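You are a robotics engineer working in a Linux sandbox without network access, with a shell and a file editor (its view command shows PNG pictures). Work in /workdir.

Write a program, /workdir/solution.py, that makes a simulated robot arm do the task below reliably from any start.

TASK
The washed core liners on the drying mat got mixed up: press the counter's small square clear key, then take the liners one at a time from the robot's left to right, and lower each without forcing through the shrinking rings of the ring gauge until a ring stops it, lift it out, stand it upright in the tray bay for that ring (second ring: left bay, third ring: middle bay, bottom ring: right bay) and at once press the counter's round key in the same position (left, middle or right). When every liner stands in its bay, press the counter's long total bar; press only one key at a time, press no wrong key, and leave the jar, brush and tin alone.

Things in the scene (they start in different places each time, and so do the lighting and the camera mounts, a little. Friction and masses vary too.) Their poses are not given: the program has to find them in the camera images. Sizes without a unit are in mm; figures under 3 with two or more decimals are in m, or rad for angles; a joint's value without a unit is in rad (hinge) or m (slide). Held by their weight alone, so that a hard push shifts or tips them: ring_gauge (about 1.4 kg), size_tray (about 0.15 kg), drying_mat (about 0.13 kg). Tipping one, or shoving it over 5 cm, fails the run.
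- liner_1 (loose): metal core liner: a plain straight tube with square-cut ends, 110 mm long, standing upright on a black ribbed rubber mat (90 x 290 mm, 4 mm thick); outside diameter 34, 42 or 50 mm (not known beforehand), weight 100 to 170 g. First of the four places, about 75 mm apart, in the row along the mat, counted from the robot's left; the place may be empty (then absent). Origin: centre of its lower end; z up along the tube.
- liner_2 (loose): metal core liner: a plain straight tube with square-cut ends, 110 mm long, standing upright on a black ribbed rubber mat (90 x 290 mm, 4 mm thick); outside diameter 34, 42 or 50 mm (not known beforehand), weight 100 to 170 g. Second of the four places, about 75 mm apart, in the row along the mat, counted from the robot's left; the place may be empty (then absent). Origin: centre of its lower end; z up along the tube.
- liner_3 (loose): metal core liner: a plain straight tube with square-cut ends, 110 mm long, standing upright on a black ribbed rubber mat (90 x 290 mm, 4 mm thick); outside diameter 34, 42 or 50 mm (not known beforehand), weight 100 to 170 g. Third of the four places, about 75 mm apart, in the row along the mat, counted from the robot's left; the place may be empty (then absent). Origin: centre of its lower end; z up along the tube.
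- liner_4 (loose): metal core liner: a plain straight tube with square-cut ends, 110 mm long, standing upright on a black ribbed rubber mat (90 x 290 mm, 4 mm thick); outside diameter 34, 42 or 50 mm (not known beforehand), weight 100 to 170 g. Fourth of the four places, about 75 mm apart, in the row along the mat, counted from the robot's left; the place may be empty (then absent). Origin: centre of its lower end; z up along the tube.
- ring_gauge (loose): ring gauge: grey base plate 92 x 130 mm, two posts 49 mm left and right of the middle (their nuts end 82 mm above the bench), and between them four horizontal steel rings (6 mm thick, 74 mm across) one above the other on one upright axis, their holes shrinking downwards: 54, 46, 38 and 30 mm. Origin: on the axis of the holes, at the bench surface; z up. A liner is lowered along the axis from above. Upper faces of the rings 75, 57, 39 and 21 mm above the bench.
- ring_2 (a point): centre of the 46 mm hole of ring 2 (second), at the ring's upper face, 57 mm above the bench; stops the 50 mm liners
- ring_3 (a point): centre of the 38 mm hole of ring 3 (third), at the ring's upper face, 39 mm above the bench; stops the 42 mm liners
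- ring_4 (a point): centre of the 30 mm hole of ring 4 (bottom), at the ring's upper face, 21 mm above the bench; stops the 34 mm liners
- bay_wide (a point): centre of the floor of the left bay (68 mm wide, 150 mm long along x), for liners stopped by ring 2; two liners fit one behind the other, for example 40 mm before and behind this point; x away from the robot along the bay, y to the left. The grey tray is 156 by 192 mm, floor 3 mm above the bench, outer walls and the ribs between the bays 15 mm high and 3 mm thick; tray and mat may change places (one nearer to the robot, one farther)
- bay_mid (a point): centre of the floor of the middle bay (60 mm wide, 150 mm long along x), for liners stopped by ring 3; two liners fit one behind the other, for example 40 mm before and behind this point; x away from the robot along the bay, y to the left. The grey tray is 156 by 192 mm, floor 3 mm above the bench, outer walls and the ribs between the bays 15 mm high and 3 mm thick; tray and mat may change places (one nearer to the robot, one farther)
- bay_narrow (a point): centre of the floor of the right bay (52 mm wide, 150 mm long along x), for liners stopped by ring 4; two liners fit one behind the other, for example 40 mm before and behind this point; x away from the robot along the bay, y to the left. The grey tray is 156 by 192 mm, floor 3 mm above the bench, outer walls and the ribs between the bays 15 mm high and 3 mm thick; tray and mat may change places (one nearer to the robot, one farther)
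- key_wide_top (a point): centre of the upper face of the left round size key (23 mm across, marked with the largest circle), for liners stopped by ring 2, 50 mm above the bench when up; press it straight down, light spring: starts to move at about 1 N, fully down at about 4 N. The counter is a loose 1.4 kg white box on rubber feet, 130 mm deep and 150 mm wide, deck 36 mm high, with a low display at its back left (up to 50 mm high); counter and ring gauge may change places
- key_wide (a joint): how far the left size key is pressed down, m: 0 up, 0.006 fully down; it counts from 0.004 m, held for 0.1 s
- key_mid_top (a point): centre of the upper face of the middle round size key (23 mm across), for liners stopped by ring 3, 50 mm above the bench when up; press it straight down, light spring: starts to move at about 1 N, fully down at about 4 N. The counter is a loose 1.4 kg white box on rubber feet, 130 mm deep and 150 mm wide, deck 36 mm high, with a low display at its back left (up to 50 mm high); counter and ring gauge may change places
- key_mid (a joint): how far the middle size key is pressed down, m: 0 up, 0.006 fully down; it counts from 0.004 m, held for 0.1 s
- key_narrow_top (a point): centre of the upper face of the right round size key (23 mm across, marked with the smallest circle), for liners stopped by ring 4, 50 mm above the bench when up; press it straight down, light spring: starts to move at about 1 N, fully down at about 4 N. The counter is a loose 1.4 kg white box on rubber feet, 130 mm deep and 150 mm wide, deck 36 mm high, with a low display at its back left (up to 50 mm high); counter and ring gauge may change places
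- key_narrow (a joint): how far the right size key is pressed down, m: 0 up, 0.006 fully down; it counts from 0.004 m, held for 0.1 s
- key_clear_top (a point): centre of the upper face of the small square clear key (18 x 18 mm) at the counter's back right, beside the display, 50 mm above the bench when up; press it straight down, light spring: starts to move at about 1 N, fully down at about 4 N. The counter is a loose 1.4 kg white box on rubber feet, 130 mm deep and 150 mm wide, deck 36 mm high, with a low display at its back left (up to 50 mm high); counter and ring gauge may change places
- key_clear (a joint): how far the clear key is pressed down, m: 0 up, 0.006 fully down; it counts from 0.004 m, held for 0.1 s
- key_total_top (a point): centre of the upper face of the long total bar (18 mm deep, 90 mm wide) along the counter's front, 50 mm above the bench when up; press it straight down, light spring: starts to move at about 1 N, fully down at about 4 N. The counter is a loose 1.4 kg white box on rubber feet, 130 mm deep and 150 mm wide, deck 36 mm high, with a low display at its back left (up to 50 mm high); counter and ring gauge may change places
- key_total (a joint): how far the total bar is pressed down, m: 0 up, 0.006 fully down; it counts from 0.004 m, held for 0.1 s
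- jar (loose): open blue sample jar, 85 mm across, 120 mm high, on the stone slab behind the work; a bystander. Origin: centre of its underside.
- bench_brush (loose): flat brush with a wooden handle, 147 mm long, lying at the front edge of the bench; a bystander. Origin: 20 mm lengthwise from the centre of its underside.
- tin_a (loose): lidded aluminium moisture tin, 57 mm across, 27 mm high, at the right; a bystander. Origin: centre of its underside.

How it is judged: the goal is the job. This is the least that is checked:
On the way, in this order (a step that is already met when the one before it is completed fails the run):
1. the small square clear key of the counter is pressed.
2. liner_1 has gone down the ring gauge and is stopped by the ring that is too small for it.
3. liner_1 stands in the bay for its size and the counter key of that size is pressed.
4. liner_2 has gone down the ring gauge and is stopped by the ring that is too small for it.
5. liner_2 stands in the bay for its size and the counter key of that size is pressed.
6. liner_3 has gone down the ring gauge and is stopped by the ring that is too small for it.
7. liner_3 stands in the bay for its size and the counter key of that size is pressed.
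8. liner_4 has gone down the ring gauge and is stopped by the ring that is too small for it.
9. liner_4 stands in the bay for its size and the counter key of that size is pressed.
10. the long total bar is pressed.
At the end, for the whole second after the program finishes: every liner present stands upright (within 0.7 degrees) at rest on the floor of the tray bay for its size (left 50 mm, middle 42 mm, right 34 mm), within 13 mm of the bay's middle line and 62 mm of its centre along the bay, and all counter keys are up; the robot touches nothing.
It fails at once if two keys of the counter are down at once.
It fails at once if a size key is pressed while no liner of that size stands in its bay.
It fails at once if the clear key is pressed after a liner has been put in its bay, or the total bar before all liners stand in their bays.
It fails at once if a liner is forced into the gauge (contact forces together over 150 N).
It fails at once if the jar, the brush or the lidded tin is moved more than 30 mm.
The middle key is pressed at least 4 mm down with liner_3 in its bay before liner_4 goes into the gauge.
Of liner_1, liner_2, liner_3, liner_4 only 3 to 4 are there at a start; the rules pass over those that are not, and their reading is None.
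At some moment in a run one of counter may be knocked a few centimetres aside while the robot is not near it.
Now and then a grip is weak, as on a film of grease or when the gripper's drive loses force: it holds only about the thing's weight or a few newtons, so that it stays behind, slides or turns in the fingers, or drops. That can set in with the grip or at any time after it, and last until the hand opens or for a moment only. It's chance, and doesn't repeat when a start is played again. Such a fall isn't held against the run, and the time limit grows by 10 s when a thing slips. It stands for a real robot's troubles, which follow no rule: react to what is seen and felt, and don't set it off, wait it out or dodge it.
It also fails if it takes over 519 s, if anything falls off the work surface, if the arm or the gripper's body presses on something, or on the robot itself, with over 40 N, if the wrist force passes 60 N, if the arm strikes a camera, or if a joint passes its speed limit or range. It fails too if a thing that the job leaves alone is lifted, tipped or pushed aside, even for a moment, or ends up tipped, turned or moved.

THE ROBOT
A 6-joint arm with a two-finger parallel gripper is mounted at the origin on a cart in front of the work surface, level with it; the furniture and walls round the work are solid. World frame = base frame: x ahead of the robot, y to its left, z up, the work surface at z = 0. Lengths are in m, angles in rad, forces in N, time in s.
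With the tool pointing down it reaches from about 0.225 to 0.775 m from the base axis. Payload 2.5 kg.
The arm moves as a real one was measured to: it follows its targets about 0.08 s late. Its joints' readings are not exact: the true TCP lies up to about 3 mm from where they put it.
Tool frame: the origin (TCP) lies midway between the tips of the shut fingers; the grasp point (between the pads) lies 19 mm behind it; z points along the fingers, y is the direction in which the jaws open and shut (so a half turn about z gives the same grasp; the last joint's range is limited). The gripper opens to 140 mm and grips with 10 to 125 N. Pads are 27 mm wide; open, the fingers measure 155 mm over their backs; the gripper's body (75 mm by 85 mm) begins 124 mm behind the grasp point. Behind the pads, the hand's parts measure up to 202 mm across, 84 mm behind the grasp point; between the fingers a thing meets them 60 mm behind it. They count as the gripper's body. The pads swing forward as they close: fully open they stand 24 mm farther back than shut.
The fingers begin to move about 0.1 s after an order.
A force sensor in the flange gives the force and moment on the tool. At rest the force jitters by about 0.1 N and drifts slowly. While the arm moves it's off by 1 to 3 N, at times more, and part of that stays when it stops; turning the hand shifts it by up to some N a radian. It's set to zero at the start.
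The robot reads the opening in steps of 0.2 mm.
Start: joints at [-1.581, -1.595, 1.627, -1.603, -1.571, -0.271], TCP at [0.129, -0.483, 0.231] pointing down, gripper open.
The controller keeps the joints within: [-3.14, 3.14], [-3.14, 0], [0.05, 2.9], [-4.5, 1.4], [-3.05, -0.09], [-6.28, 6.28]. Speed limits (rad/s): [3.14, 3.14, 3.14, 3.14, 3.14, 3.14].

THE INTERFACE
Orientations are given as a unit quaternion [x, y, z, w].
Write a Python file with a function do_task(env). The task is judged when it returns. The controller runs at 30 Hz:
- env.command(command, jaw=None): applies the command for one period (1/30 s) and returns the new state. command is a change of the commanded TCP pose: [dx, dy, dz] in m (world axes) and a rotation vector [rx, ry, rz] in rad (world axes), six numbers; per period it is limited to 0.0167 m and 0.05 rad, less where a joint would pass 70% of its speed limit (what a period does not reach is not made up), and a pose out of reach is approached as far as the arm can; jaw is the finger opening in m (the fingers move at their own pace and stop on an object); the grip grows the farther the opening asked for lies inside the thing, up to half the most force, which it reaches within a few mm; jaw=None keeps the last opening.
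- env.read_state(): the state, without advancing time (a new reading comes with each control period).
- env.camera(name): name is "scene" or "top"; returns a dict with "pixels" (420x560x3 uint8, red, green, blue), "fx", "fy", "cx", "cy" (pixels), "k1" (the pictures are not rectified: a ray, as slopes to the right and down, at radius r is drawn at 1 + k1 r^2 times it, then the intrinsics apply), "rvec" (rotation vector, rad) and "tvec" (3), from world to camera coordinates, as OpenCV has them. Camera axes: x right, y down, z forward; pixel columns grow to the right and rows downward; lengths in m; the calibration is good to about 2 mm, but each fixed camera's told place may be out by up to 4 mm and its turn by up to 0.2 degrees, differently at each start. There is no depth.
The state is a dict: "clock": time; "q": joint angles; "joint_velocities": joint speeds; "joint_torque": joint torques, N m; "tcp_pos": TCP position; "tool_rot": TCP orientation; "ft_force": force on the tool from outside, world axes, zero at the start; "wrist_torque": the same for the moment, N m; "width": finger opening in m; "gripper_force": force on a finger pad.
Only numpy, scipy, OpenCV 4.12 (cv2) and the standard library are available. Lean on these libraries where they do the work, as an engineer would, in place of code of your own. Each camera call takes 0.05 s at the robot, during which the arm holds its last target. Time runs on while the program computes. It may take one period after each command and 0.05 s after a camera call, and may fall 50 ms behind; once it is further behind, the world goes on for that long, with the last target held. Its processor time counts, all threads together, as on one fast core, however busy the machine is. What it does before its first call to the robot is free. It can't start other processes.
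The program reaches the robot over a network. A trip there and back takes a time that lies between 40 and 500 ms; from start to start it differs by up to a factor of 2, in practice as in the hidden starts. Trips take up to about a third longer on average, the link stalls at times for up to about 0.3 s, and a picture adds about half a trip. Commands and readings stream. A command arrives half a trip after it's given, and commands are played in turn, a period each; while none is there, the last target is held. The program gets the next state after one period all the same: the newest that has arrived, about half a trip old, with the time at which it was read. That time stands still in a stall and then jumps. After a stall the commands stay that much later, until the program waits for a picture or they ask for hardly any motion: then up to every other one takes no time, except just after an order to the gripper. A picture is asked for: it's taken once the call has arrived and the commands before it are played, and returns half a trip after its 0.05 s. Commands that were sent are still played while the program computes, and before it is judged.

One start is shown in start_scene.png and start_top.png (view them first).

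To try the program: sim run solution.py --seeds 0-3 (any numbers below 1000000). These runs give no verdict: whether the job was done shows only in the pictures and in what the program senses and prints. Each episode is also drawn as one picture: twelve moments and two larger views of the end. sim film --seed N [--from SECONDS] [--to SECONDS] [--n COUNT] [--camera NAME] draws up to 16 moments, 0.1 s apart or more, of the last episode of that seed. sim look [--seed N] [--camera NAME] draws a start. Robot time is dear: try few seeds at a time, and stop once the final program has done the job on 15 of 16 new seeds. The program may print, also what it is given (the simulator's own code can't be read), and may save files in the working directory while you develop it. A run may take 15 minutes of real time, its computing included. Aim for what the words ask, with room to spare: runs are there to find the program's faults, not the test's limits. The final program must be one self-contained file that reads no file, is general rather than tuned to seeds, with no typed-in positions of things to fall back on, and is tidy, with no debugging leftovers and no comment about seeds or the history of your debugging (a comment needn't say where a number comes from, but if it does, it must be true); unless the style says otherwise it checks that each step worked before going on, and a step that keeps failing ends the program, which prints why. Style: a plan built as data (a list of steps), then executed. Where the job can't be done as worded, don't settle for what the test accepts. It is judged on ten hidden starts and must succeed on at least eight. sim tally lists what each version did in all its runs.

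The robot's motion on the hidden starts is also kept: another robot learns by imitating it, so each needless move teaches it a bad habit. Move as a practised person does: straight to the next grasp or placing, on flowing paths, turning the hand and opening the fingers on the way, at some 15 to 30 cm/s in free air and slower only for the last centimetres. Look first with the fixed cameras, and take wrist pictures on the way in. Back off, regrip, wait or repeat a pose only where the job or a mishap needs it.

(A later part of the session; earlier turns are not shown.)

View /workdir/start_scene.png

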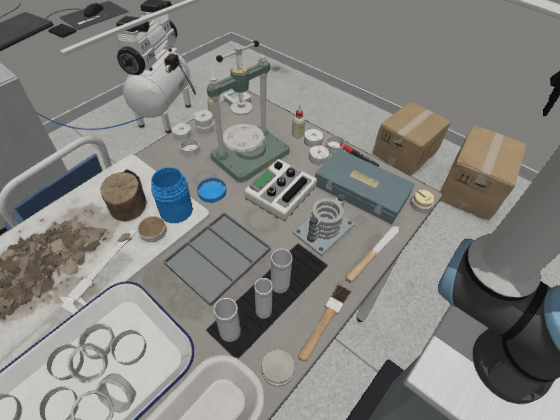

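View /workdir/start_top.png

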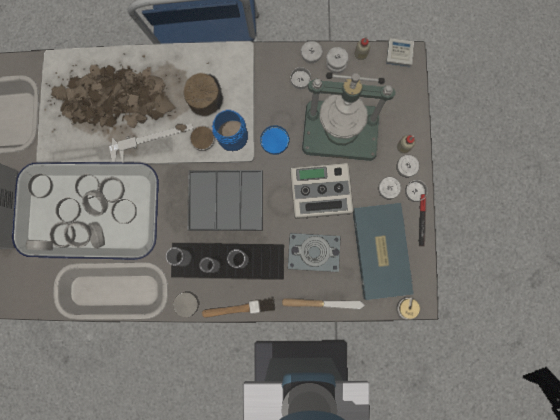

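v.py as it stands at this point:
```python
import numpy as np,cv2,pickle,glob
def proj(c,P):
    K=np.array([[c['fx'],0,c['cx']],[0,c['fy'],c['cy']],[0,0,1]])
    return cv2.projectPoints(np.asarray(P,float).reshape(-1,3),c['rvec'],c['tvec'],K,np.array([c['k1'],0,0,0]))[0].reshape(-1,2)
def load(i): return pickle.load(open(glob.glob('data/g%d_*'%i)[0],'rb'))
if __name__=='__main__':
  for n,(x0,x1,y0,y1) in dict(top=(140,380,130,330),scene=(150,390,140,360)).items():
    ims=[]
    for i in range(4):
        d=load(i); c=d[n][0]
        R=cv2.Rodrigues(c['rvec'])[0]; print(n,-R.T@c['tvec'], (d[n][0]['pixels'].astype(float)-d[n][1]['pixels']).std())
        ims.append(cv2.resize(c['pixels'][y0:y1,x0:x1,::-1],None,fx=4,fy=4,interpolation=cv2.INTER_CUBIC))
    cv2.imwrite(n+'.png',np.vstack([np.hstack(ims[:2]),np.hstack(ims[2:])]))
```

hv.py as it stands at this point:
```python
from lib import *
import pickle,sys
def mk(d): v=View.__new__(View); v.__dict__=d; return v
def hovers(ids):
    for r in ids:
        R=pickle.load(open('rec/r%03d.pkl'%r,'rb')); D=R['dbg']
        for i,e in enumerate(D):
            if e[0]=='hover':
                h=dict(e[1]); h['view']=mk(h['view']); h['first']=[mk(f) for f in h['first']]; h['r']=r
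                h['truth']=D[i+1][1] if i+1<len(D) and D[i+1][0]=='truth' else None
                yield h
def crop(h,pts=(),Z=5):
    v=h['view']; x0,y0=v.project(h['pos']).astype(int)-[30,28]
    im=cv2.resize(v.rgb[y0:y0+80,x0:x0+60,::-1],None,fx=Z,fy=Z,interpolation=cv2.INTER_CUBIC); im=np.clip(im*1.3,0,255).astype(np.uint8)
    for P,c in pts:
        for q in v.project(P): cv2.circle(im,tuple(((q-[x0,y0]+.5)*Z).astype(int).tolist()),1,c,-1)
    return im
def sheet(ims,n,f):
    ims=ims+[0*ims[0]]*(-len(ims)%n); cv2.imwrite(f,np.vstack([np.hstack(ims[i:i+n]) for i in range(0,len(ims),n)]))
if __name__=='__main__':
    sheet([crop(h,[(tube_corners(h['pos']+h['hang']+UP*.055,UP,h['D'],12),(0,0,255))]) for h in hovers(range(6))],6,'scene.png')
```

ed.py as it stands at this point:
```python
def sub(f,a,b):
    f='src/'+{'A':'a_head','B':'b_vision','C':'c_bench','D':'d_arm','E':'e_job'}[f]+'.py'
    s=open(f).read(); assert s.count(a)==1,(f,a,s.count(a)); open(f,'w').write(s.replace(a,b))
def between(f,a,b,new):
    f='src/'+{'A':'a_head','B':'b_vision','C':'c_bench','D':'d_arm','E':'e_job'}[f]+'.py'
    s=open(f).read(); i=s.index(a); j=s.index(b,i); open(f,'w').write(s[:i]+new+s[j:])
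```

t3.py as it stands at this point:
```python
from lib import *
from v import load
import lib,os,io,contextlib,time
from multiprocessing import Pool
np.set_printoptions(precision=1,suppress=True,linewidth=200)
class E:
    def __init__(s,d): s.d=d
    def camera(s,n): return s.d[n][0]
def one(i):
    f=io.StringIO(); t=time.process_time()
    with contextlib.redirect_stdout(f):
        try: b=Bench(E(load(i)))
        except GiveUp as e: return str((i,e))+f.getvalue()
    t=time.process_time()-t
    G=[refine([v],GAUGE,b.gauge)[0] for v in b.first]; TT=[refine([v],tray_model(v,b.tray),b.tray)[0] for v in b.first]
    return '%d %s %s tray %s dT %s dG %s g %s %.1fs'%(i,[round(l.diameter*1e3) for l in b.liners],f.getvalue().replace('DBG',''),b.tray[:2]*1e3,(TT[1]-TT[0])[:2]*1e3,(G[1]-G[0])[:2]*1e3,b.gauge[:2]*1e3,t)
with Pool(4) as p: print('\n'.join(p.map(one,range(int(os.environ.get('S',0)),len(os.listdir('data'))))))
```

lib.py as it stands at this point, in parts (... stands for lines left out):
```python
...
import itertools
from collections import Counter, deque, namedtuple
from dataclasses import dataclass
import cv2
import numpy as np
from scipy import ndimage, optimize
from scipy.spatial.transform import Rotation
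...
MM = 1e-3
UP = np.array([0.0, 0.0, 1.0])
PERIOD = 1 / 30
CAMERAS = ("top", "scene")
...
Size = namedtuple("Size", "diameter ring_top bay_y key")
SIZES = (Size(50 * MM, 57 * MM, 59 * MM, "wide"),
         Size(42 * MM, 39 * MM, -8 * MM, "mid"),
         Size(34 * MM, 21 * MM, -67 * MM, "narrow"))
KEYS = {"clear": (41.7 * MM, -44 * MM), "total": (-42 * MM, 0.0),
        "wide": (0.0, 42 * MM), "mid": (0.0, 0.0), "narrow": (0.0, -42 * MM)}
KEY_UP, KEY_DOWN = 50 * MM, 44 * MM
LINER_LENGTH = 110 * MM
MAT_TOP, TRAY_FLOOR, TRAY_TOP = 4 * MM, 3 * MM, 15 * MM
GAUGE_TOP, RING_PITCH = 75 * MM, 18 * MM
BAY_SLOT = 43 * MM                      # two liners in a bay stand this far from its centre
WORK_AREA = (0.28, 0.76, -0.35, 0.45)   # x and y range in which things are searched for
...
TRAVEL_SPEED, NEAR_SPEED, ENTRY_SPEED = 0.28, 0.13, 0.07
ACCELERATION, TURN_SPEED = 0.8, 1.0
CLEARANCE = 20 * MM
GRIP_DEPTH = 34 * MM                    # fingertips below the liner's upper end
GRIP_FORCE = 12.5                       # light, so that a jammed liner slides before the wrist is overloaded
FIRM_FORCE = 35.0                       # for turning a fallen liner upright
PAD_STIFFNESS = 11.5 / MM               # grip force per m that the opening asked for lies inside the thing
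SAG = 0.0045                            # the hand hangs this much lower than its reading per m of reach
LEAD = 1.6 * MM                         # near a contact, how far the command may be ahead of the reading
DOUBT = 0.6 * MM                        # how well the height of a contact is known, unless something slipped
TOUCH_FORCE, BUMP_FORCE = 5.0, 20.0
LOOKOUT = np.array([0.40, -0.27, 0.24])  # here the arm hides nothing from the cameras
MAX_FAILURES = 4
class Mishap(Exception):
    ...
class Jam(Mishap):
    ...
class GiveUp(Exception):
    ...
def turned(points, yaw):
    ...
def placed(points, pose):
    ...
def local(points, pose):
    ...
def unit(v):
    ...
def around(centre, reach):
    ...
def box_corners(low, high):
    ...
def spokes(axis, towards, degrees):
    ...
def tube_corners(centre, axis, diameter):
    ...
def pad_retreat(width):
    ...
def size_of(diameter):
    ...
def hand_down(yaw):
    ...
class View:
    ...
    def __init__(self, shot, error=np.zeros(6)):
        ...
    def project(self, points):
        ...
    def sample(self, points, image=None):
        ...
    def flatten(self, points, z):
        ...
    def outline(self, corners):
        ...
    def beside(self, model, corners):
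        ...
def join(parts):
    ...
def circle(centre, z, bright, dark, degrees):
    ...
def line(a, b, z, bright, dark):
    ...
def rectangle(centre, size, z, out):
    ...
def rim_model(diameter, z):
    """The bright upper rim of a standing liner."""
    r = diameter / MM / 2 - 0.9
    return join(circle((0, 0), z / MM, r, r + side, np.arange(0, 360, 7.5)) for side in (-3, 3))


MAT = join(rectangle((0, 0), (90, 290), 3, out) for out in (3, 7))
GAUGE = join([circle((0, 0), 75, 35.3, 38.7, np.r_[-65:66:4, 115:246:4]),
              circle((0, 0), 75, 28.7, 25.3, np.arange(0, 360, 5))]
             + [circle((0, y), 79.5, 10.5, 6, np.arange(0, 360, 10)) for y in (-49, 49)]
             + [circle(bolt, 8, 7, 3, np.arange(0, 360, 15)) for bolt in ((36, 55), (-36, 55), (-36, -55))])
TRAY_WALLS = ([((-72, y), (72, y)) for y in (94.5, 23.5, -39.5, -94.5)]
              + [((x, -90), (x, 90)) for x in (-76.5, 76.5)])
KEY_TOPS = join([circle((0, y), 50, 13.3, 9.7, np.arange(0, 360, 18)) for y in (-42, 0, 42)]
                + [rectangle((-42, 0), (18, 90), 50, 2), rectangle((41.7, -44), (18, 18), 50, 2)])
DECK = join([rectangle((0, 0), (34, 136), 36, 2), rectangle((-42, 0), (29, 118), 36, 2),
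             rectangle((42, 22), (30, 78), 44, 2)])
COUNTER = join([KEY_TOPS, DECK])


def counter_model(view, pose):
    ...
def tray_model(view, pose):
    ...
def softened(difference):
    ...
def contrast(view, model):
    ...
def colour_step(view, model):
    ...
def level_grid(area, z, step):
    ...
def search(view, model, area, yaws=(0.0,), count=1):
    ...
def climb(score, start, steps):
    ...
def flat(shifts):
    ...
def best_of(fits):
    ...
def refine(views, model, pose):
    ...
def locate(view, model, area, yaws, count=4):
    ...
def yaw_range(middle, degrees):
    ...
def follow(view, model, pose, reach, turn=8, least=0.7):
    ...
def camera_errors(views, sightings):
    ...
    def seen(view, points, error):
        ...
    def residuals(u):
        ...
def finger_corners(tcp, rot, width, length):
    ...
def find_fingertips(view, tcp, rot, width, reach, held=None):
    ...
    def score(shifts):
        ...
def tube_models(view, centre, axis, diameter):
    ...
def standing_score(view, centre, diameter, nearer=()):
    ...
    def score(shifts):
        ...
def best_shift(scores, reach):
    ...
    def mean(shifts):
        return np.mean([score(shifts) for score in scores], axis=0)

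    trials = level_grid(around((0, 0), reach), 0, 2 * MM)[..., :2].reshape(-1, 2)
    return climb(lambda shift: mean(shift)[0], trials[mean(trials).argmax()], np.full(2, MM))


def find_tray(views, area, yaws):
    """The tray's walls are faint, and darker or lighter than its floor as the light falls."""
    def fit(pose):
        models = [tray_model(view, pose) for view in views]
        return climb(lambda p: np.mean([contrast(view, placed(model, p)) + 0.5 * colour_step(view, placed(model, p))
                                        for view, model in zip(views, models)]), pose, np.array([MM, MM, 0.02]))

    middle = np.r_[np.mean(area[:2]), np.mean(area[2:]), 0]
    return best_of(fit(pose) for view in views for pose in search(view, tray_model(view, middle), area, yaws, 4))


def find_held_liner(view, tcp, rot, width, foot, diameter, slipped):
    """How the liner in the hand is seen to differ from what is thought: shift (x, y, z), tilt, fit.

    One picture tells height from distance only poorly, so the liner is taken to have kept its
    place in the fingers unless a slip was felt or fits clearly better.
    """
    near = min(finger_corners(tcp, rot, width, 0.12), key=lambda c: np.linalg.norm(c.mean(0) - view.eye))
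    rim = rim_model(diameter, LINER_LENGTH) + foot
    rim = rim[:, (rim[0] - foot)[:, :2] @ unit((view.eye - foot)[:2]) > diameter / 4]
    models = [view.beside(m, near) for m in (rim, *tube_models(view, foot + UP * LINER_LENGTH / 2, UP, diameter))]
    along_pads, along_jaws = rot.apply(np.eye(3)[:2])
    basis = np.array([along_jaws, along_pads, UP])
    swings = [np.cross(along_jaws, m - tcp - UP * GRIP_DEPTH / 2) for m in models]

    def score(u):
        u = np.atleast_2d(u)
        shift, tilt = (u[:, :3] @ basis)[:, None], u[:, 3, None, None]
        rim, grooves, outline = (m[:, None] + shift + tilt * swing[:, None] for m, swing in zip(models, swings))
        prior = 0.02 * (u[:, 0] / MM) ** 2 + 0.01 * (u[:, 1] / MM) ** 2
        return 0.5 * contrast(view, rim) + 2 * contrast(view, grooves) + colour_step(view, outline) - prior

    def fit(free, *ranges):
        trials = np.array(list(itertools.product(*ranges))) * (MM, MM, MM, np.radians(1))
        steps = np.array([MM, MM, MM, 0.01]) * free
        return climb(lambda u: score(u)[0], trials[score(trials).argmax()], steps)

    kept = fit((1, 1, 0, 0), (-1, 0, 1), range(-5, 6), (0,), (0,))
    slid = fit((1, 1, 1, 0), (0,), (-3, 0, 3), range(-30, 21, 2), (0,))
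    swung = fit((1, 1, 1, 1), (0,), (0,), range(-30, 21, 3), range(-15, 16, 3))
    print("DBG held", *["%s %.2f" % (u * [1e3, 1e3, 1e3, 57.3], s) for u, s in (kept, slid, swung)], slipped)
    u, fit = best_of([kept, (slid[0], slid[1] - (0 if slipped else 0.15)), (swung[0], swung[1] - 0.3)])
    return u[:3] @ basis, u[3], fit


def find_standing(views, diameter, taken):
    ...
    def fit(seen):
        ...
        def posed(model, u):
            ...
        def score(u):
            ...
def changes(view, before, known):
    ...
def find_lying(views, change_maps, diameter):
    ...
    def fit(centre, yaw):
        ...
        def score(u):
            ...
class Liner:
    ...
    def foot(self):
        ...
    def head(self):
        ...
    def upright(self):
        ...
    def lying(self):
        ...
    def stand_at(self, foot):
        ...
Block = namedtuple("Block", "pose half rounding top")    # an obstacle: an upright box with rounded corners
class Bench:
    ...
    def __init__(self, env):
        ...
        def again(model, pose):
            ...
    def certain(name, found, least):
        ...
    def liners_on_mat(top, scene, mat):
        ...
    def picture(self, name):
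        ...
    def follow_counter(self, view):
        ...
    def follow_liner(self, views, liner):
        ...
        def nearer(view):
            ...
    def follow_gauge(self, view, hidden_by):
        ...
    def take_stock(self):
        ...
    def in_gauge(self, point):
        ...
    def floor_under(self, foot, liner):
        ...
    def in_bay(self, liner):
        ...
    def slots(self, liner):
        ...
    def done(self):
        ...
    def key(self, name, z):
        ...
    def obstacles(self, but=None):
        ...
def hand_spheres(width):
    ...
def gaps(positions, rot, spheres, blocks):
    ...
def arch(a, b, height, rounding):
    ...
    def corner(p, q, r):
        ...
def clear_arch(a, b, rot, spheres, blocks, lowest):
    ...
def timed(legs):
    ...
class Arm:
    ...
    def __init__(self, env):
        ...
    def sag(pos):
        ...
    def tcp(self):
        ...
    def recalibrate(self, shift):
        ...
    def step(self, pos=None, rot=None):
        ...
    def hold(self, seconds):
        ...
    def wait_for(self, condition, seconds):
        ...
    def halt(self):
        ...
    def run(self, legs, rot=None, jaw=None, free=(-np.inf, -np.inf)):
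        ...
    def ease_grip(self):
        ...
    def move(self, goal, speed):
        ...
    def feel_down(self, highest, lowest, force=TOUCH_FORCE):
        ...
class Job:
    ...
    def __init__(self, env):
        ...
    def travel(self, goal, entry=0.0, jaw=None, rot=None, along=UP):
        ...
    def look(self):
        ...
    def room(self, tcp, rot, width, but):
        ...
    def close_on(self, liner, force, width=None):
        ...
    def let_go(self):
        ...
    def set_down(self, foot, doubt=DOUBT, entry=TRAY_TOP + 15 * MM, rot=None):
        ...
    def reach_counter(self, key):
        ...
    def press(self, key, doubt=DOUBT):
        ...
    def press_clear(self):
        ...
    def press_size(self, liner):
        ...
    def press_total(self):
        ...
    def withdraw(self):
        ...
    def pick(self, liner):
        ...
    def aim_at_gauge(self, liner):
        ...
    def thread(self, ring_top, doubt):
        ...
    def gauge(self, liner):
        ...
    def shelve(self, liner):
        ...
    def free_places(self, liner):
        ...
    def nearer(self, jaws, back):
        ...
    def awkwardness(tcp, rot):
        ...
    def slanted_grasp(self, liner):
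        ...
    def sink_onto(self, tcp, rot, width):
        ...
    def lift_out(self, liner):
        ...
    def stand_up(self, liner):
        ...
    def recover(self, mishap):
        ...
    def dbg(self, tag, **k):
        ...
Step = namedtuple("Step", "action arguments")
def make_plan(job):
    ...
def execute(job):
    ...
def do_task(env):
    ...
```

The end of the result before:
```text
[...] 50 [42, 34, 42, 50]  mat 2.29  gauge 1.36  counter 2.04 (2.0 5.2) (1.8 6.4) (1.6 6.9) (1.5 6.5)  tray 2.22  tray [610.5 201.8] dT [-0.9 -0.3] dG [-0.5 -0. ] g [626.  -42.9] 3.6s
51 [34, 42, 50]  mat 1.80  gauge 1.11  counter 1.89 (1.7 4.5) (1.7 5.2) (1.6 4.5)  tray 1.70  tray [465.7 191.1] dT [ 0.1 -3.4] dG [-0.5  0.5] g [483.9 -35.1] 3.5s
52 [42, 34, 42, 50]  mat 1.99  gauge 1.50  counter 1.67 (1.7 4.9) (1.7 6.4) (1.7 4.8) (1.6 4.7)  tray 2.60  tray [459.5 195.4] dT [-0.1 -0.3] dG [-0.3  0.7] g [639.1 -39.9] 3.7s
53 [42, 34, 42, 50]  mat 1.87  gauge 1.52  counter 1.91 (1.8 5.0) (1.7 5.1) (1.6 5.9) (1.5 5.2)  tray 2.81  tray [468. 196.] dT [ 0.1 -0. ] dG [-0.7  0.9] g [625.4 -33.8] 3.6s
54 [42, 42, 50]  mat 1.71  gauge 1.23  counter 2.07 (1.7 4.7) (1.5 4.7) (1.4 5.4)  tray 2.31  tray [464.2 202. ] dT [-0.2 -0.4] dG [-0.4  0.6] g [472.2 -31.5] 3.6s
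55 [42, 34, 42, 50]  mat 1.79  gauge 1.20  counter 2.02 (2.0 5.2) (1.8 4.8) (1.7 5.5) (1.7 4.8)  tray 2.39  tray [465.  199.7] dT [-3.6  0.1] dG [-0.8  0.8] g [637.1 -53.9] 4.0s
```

```bash
cd /workdir; cat > t9.py <<'E'
from lib import *
from v import load
from hv import sheet
class E:
    def __init__(s,d): s.d=d
    def camera(s,n): return s.d[n][0]
ims=[]
for i in (11,39,48,49,51,33):
    b=Bench(E(load(i)))
    for v,z in zip(b.first,(.015,.015)):
        im=v.sample(placed(level_grid((-.1,.1,-.115,.115),z,.0005),b.tray),v.rgb)[...,::-1]; im=np.ascontiguousarray(np.clip((im-30)*2,0,255).astype(np.uint8))
        for a,c in TRAY_WALLS:
            for p in np.linspace(a,c,8): cv2.circle(im,(int(p[1]*2+230),int(p[0]*2+200)),2,(0,0,255),-1)
        ims.append(im[::-1,::-1])
sheet(ims,4,'top.png')
E
python3 t9.py >/dev/null
```

View /workdir/top.png

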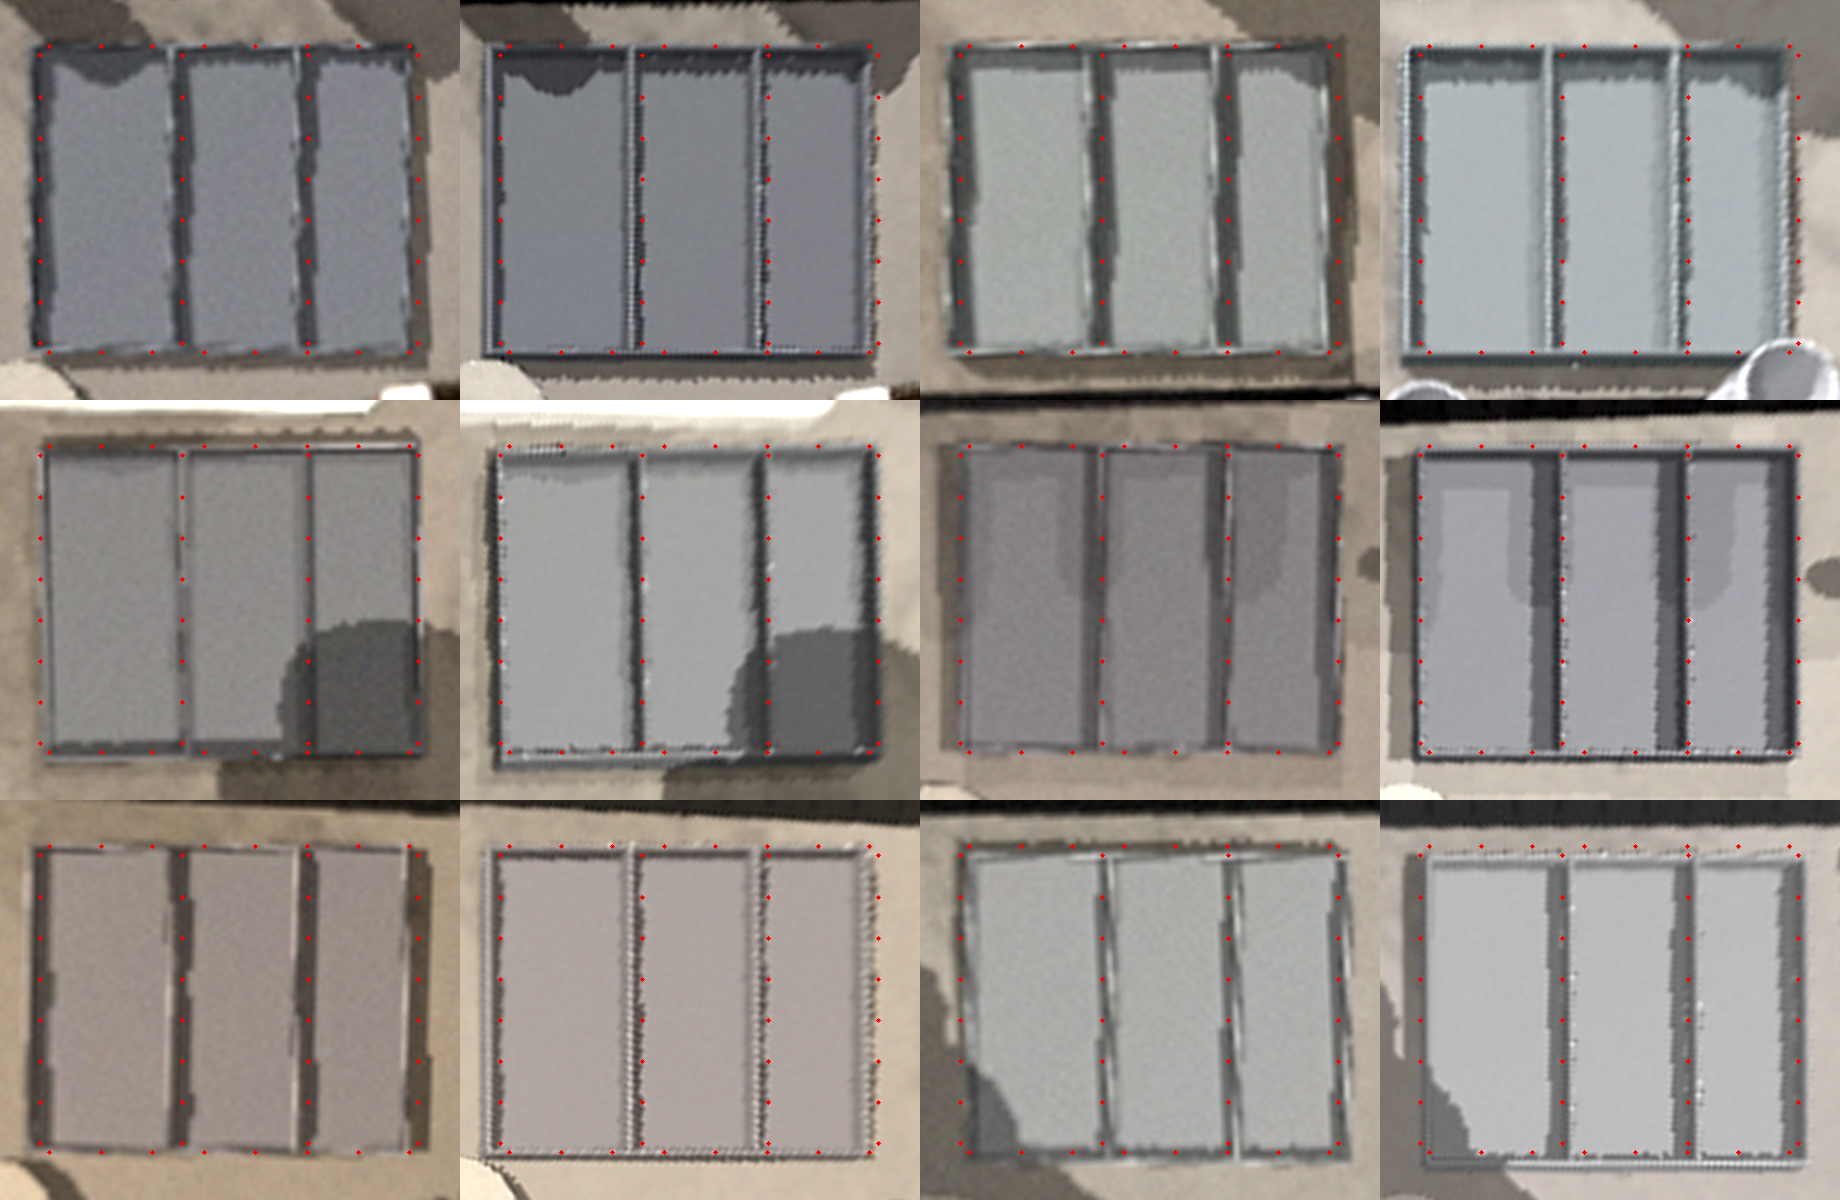

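```bash
cd /workdir; python3 - <<'E'
from ed import *
between('B','def find_tray','def find_held_liner','''def find_tray(views, area, yaws):
    """Roughly by the dark sides of its walls, which shadows widen; then by their light upper edges."""
    def sides(pose):
        return np.mean([contrast(view, model) + 0.5 * colour_step(view, model)
                        for view in views for model in [placed(tray_model(view, pose), pose)]])

    def edges(model):
        return sum(contrast(view, model) for view in views)

    middle = np.r_[np.mean(area[:2]), np.mean(area[2:]), 0]
    rough = max((pose for view in views for pose in search(view, tray_model(view, middle), area, yaws, 4)), key=sides)
    shift, _ = best_of((np.r_[shift, turn], fit) for turn in np.radians([-2, -1, 0, 1, 2]) for shift, fit in [best_shift(
        [lambda shifts: edges(placed(TRAY_EDGES, rough + (0, 0, turn))[:, None] + flat(shifts))], 9 * MM)])
    return climb(lambda pose: edges(placed(TRAY_EDGES, pose)), rough + shift, np.array([MM, MM, 0.01]))[0], sides(rough)


''')
sub('B','KEY_TOPS = join','TRAY_EDGES = join(line(a, b, 15, 0, side)[:, ::2] for a, b in TRAY_WALLS for side in (-3.5, 3.5))\nKEY_TOPS = join')
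E
cat src/[a-e]_*.py > lib.py; python3 t9.py; python3 t3.py | sed 's/(.*) *tray/ /' | cut -c1-150 > t3.txt; awk '{print}' t3.txt | sed 's/mat.*counter [0-9.]*//'
```

View /workdir/top.png

```text
DBG mat 1.92 DBG gauge 1.24 DBG counter 2.00 DBG(1.9 4.5) DBG(1.7 4.9) DBG(1.6 5.7) DBG tray 1.21 DBG mat 1.94 DBG gauge 1.31 DBG counter 1.95 DBG(1.9 4.5) DBG(1.8 5.7) DBG(1.6 6.5) DBG tray 1.26 DBG mat 1.90 DBG gauge 1.43 DBG counter 2.01 DBG(1.6 5.8) DBG(1.6 4.1) DBG(1.5 6.5) DBG tray 1.35 DBG mat 1.71 DBG gauge 1.31 DBG counter 1.89 DBG(1.7 4.8) DBG(1.5 4.6) DBG(1.4 5.6) DBG(1.4 4.7) DBG tray 1.49 DBG mat 1.80 DBG gauge 1.11 DBG counter 1.89 DBG(1.7 4.5) DBG(1.7 5.2) DBG(1.6 4.5) DBG tray 1.51 DBG mat 2.10 DBG gauge 1.44 DBG counter 2.03 DBG(1.6 4.6) DBG(1.4 4.7) DBG(1.4 5.3) DBG tray 1.34 0 [42, 34, 42, 50]     1.98  tray [458.6 196.6] dT [0.7 0.4] dG [-1.   0.7] g [637.6 -35.8] 3.4s
1 [34, 42, 50]     2.58  tray [608.9 205.4] dT [-0.3 -1.8] dG [-0.1 -0.1] g [624.2 -46.8] 2.9s
2 [42, 34, 42, 50]     1.74  tray [466.2 199.5] dT [-0.2  1.5] dG [-0.7  1. ] g [480.6 -29.2] 3.2s
3 [42, 34, 42, 50]     2.11  tray [612.5 194.4] dT [0.3 0.1] dG [-0.5  1. ] g [482.2 -31. ] 3.2s
4 [42, 34, 42]     2.61  tray [608.4 192. ] dT [ 0.4 -0.3] dG [0.1 0.1] g [640.9 -38. ] 2.9s
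5 [42, 34, 42]     2.18  tray [463.3 195.3] dT [ 1.  -0.8] dG [ 0.1 -0.1] g [479.5 -18.9] 3.0s
6 [42, 42, 50]     2.10  tray [450.1 211.9] dT [-4.5 -2.2] dG [-0.4  0.4] g [472.3 -29. ] 3.0s
7 [42, 34, 42, 50]     2.30  tray [612.4 214.3] dT [-1.  -1.4] dG [-0.8  0.3] g [629.5 -47. ] 3.0s
8 [42, 42, 50]     1.67  tray [466.4 192.2] dT [-12.7  -0.6] dG [-0.8  0.2] g [481.3 -20.6] 3.1s
9 [42, 42, 50]     2.29  tray [455.9 200.9] dT [-0.3  0.1] dG [-0.4  0.3] g [631.2 -49.3] 2.9s
10 [34, 42, 50]     2.65  tray [621.1 208.8] dT [0.4 0.6] dG [0.1 0.3] g [483.4 -18.7] 3.0s
11 [42, 42, 50]     1.21  tray [453.8 200.2] dT [5.  1.6] dG [0.  0.2] g [468.7 -37.5] 2.9s
12 [42, 34, 42, 50]     2.11  tray [610.7 201.2] dT [-0.5 -0.4] dG [-0.3  0.3] g [476.6 -30. ] 3.3s
13 [42, 34, 42, 50]     2.07  tray [608.7 215.8] dT [-1.  -0.4] dG [-0.2 -0. ] g [639.4 -47.8] 3.1s
14 [42, 34, 42, 50]     1.66  tray [617.9 197.6] dT [0.1 0.3] dG [-0.3  0.2] g [631.8 -33. ] 3.1s
15 [34, 42, 50]     2.60  tray [459.5 199.7] dT [-11.8  -0.2] dG [-0.3  0.8] g [483.3 -38.6] 3.1s
16 [42, 34, 42]     2.33  tray [469.9 203.2] dT [1.  0.4] dG [-0.2  0.6] g [470.6 -35.8] 2.9s
17 [34, 42, 50]     2.17  tray [456.3 198.9] dT [2.  0.3] dG [-0.4  0. ] g [621.3 -50.6] 2.9s
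18 [42, 34, 42, 50]     2.57  tray [612.9 203.5] dT [-0.5 -0.5] dG [-0.3 -0. ] g [470.1 -18.7] 3.2s
19 [42, 34, 42, 50]     2.31  tray [622.  186.9] dT [0. 0.] dG [-0. -0.] g [627.6 -42.4] 3.1s
20 [42, 34, 42, 50]     1.94  tray [461.  198.2] dT [ 0.7 -0.4] dG [-0.4 -0.1] g [634.  -51.8] 3.1s
21 [42, 34, 50]     2.40  tray [470.5 198.4] dT [1.4 0.1] dG [-0.1  0.3] g [638.  -50.6] 2.9s
22 [42, 34, 42, 50]     2.69  tray [461.4 217.1] dT [-14.7  13.2] dG [-0.2 -0. ] g [473.9 -31.5] 3.1s
23 [42, 42, 50]     1.59  tray [622.3 207.4] dT [-0.9  1.4] dG [-0.3  0.1] g [472. -25.] 2.9s
24 [42, 42, 50]     2.26  tray [462.4 200.6] dT [-0.3  0.7] dG [-0.7  0.3] g [630.2 -44.1] 2.8s
25 [42, 42, 50]     1.76  tray [608.3 187.4] dT [ -0.2 -13.2] dG [-0.4  0.2] g [626.4 -42.6] 3.1s
26 [34, 42, 50]     2.51  tray [616.7 202.9] dT [ 0.1 -1. ] dG [-0.4  0. ] g [639.2 -29.7] 3.1s
27 [42, 34, 42]     1.59  tray [471.4 201.6] dT [ 2.9 -4.3] dG [-0.3 -0.1] g [474.3 -33.5] 3.0s
28 [42, 42, 50]     1.80  tray [451.6 207.1] dT [-0.5  1. ] dG [-0.6  0.3] g [636.5 -53.4] 2.8s
29 [42, 34, 42]     2.59  tray [451.3 198.7] dT [ 1.2 -0.4] dG [-0.3  0.3] g [465.8 -30.4] 3.1s
30 [42, 34, 42]     2.52  tray [449.8 204.1] dT [-12.8  13.3] dG [-0.1  0.1] g [472.  -32.4] 2.8s
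31 [42, 34, 42, 50]     2.13  tray [624.3 198.6] dT [-1.   0.3] dG [-0.2  0.3] g [639.9 -33.3] 3.1s
32 [42, 34, 42, 50]     2.52  tray [465.2 197.8] dT [ 0.6 -0.9] dG [-0.4  0.3] g [468.6 -26.5] 3.1s
33 [42, 34, 42]     1.34  tray [467.9 193.3] dT [-4.  -2.7] dG [-0.2  0.4] g [627.1 -34.2] 3.0s
34 [42, 34, 42, 50]     2.08  tray [620.3 190.8] dT [-0.   0.5] dG [-0.1  0.5] g [470.2 -22.8] 3.2s
35 [42, 34, 42]     1.95  tray [463.8 197.1] dT [ 0.9 -1. ] dG [-0.3  0.3] g [478.8 -28.6] 3.0s
36 [42, 34, 50]     2.72  tray [611.8 204.9] dT [0.1 0.2] dG [-0.4  0.2] g [480.4 -29.5] 3.0s
37 [34, 42, 50]     1.67  tray [619.2 193.9] dT [-0.5  0.6] dG [-0.5  0.7] g [480.3 -35.3] 2.9s
38 [42, 34, 50]     2.30  tray [619.5 194.6] dT [ 0.7 -0.1] dG [-0.6  1. ] g [475.4 -24.2] 2.9s
39 [42, 42, 50]     1.26  tray [605.7 200.3] dT [4.1 8.2] dG [-0.7  0.3] g [481.6 -27.1] 2.9s
40 [42, 34, 42, 50]     2.07  tray [462.  205.8] dT [ 3.2 -4.9] dG [-0.5  0.6] g [480.8 -36.9] 3.1s
41 [42, 34, 50]     2.35  tray [626.3 189.4] dT [-0.1 -0.3] dG [-0.1  0. ] g [635.1 -37. ] 2.9s
42 [42, 34, 42, 50]     2.09  tray [455.7 203.1] dT [-1.4  1. ] dG [-0.7  0.3] g [625.1 -40.6] 3.1s
43 [42, 42, 50]     2.10  tray [460.9 194.7] dT [-1.1 -0.8] dG [-0.7  0.6] g [626.1 -50.2] 3.0s
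44 [42, 34, 42, 50]     1.85  tray [610.6 195.5] dT [ 0.  -0.7] dG [-0.8  0.3] g [479.4 -37.7] 3.1s
45 [42, 42, 50]     2.10  tray [466.6 188.3] dT [1.2 0. ] dG [-0.2  0.5] g [473.3 -38.9] 2.8s
46 [42, 34, 42]     2.26  tray [614.7 213.9] dT [-0.2 -1.7] dG [-0.1  0.2] g [635.4 -42.6] 2.9s
47 [42, 42, 50]     2.39  tray [618.7 201.3] dT [-0.5  0.7] dG [-0.4  0.2] g [469.3 -18.3] 2.9s
48 [42, 42, 50]     1.35  tray [622.7 198.3] dT [-2.8 -2.9] dG [-0.6  0.2] g [486.4 -30.7] 2.8s
49 [42, 34, 42, 50]     1.49  tray [469.7 201.6] dT [-0.1 -7.7] dG [-0.2  0.5] g [482.  -32.7] 2.6s
50 [42, 34, 42, 50]     1.96  tray [610.4 195.2] dT [-1.1 -0.3] dG [-0.5 -0. ] g [626.  -42.9] 2.9s
51 [34, 42, 50]     1.51  tray [458.5 197.3] dT [ 0.1 -3.4] dG [-0.5  0.5] g [483.9 -35.1] 2.9s
52 [42, 34, 42, 50]     2.23  tray [451.9 189.3] dT [ 0.3 -0.2] dG [-0.3  0.7] g [639.1 -39.9] 2.9s
53 [42, 34, 42, 50]     2.73  tray [460.7 203.7] dT [-13.4   7. ] dG [-0.7  0.9] g [625.4 -33.8] 2.7s
54 [42, 42, 50]     2.04  tray [456.4 210. ] dT [-4.7  6.7] dG [-0.4  0.6] g [472.2 -31.5] 2.7s
55 [42, 34, 42, 50]     1.95  tray [464.7 207.3] dT [-3.9 -3.2] dG [-0.8  0.8] g [637.1 -53.9] 3.0s
```

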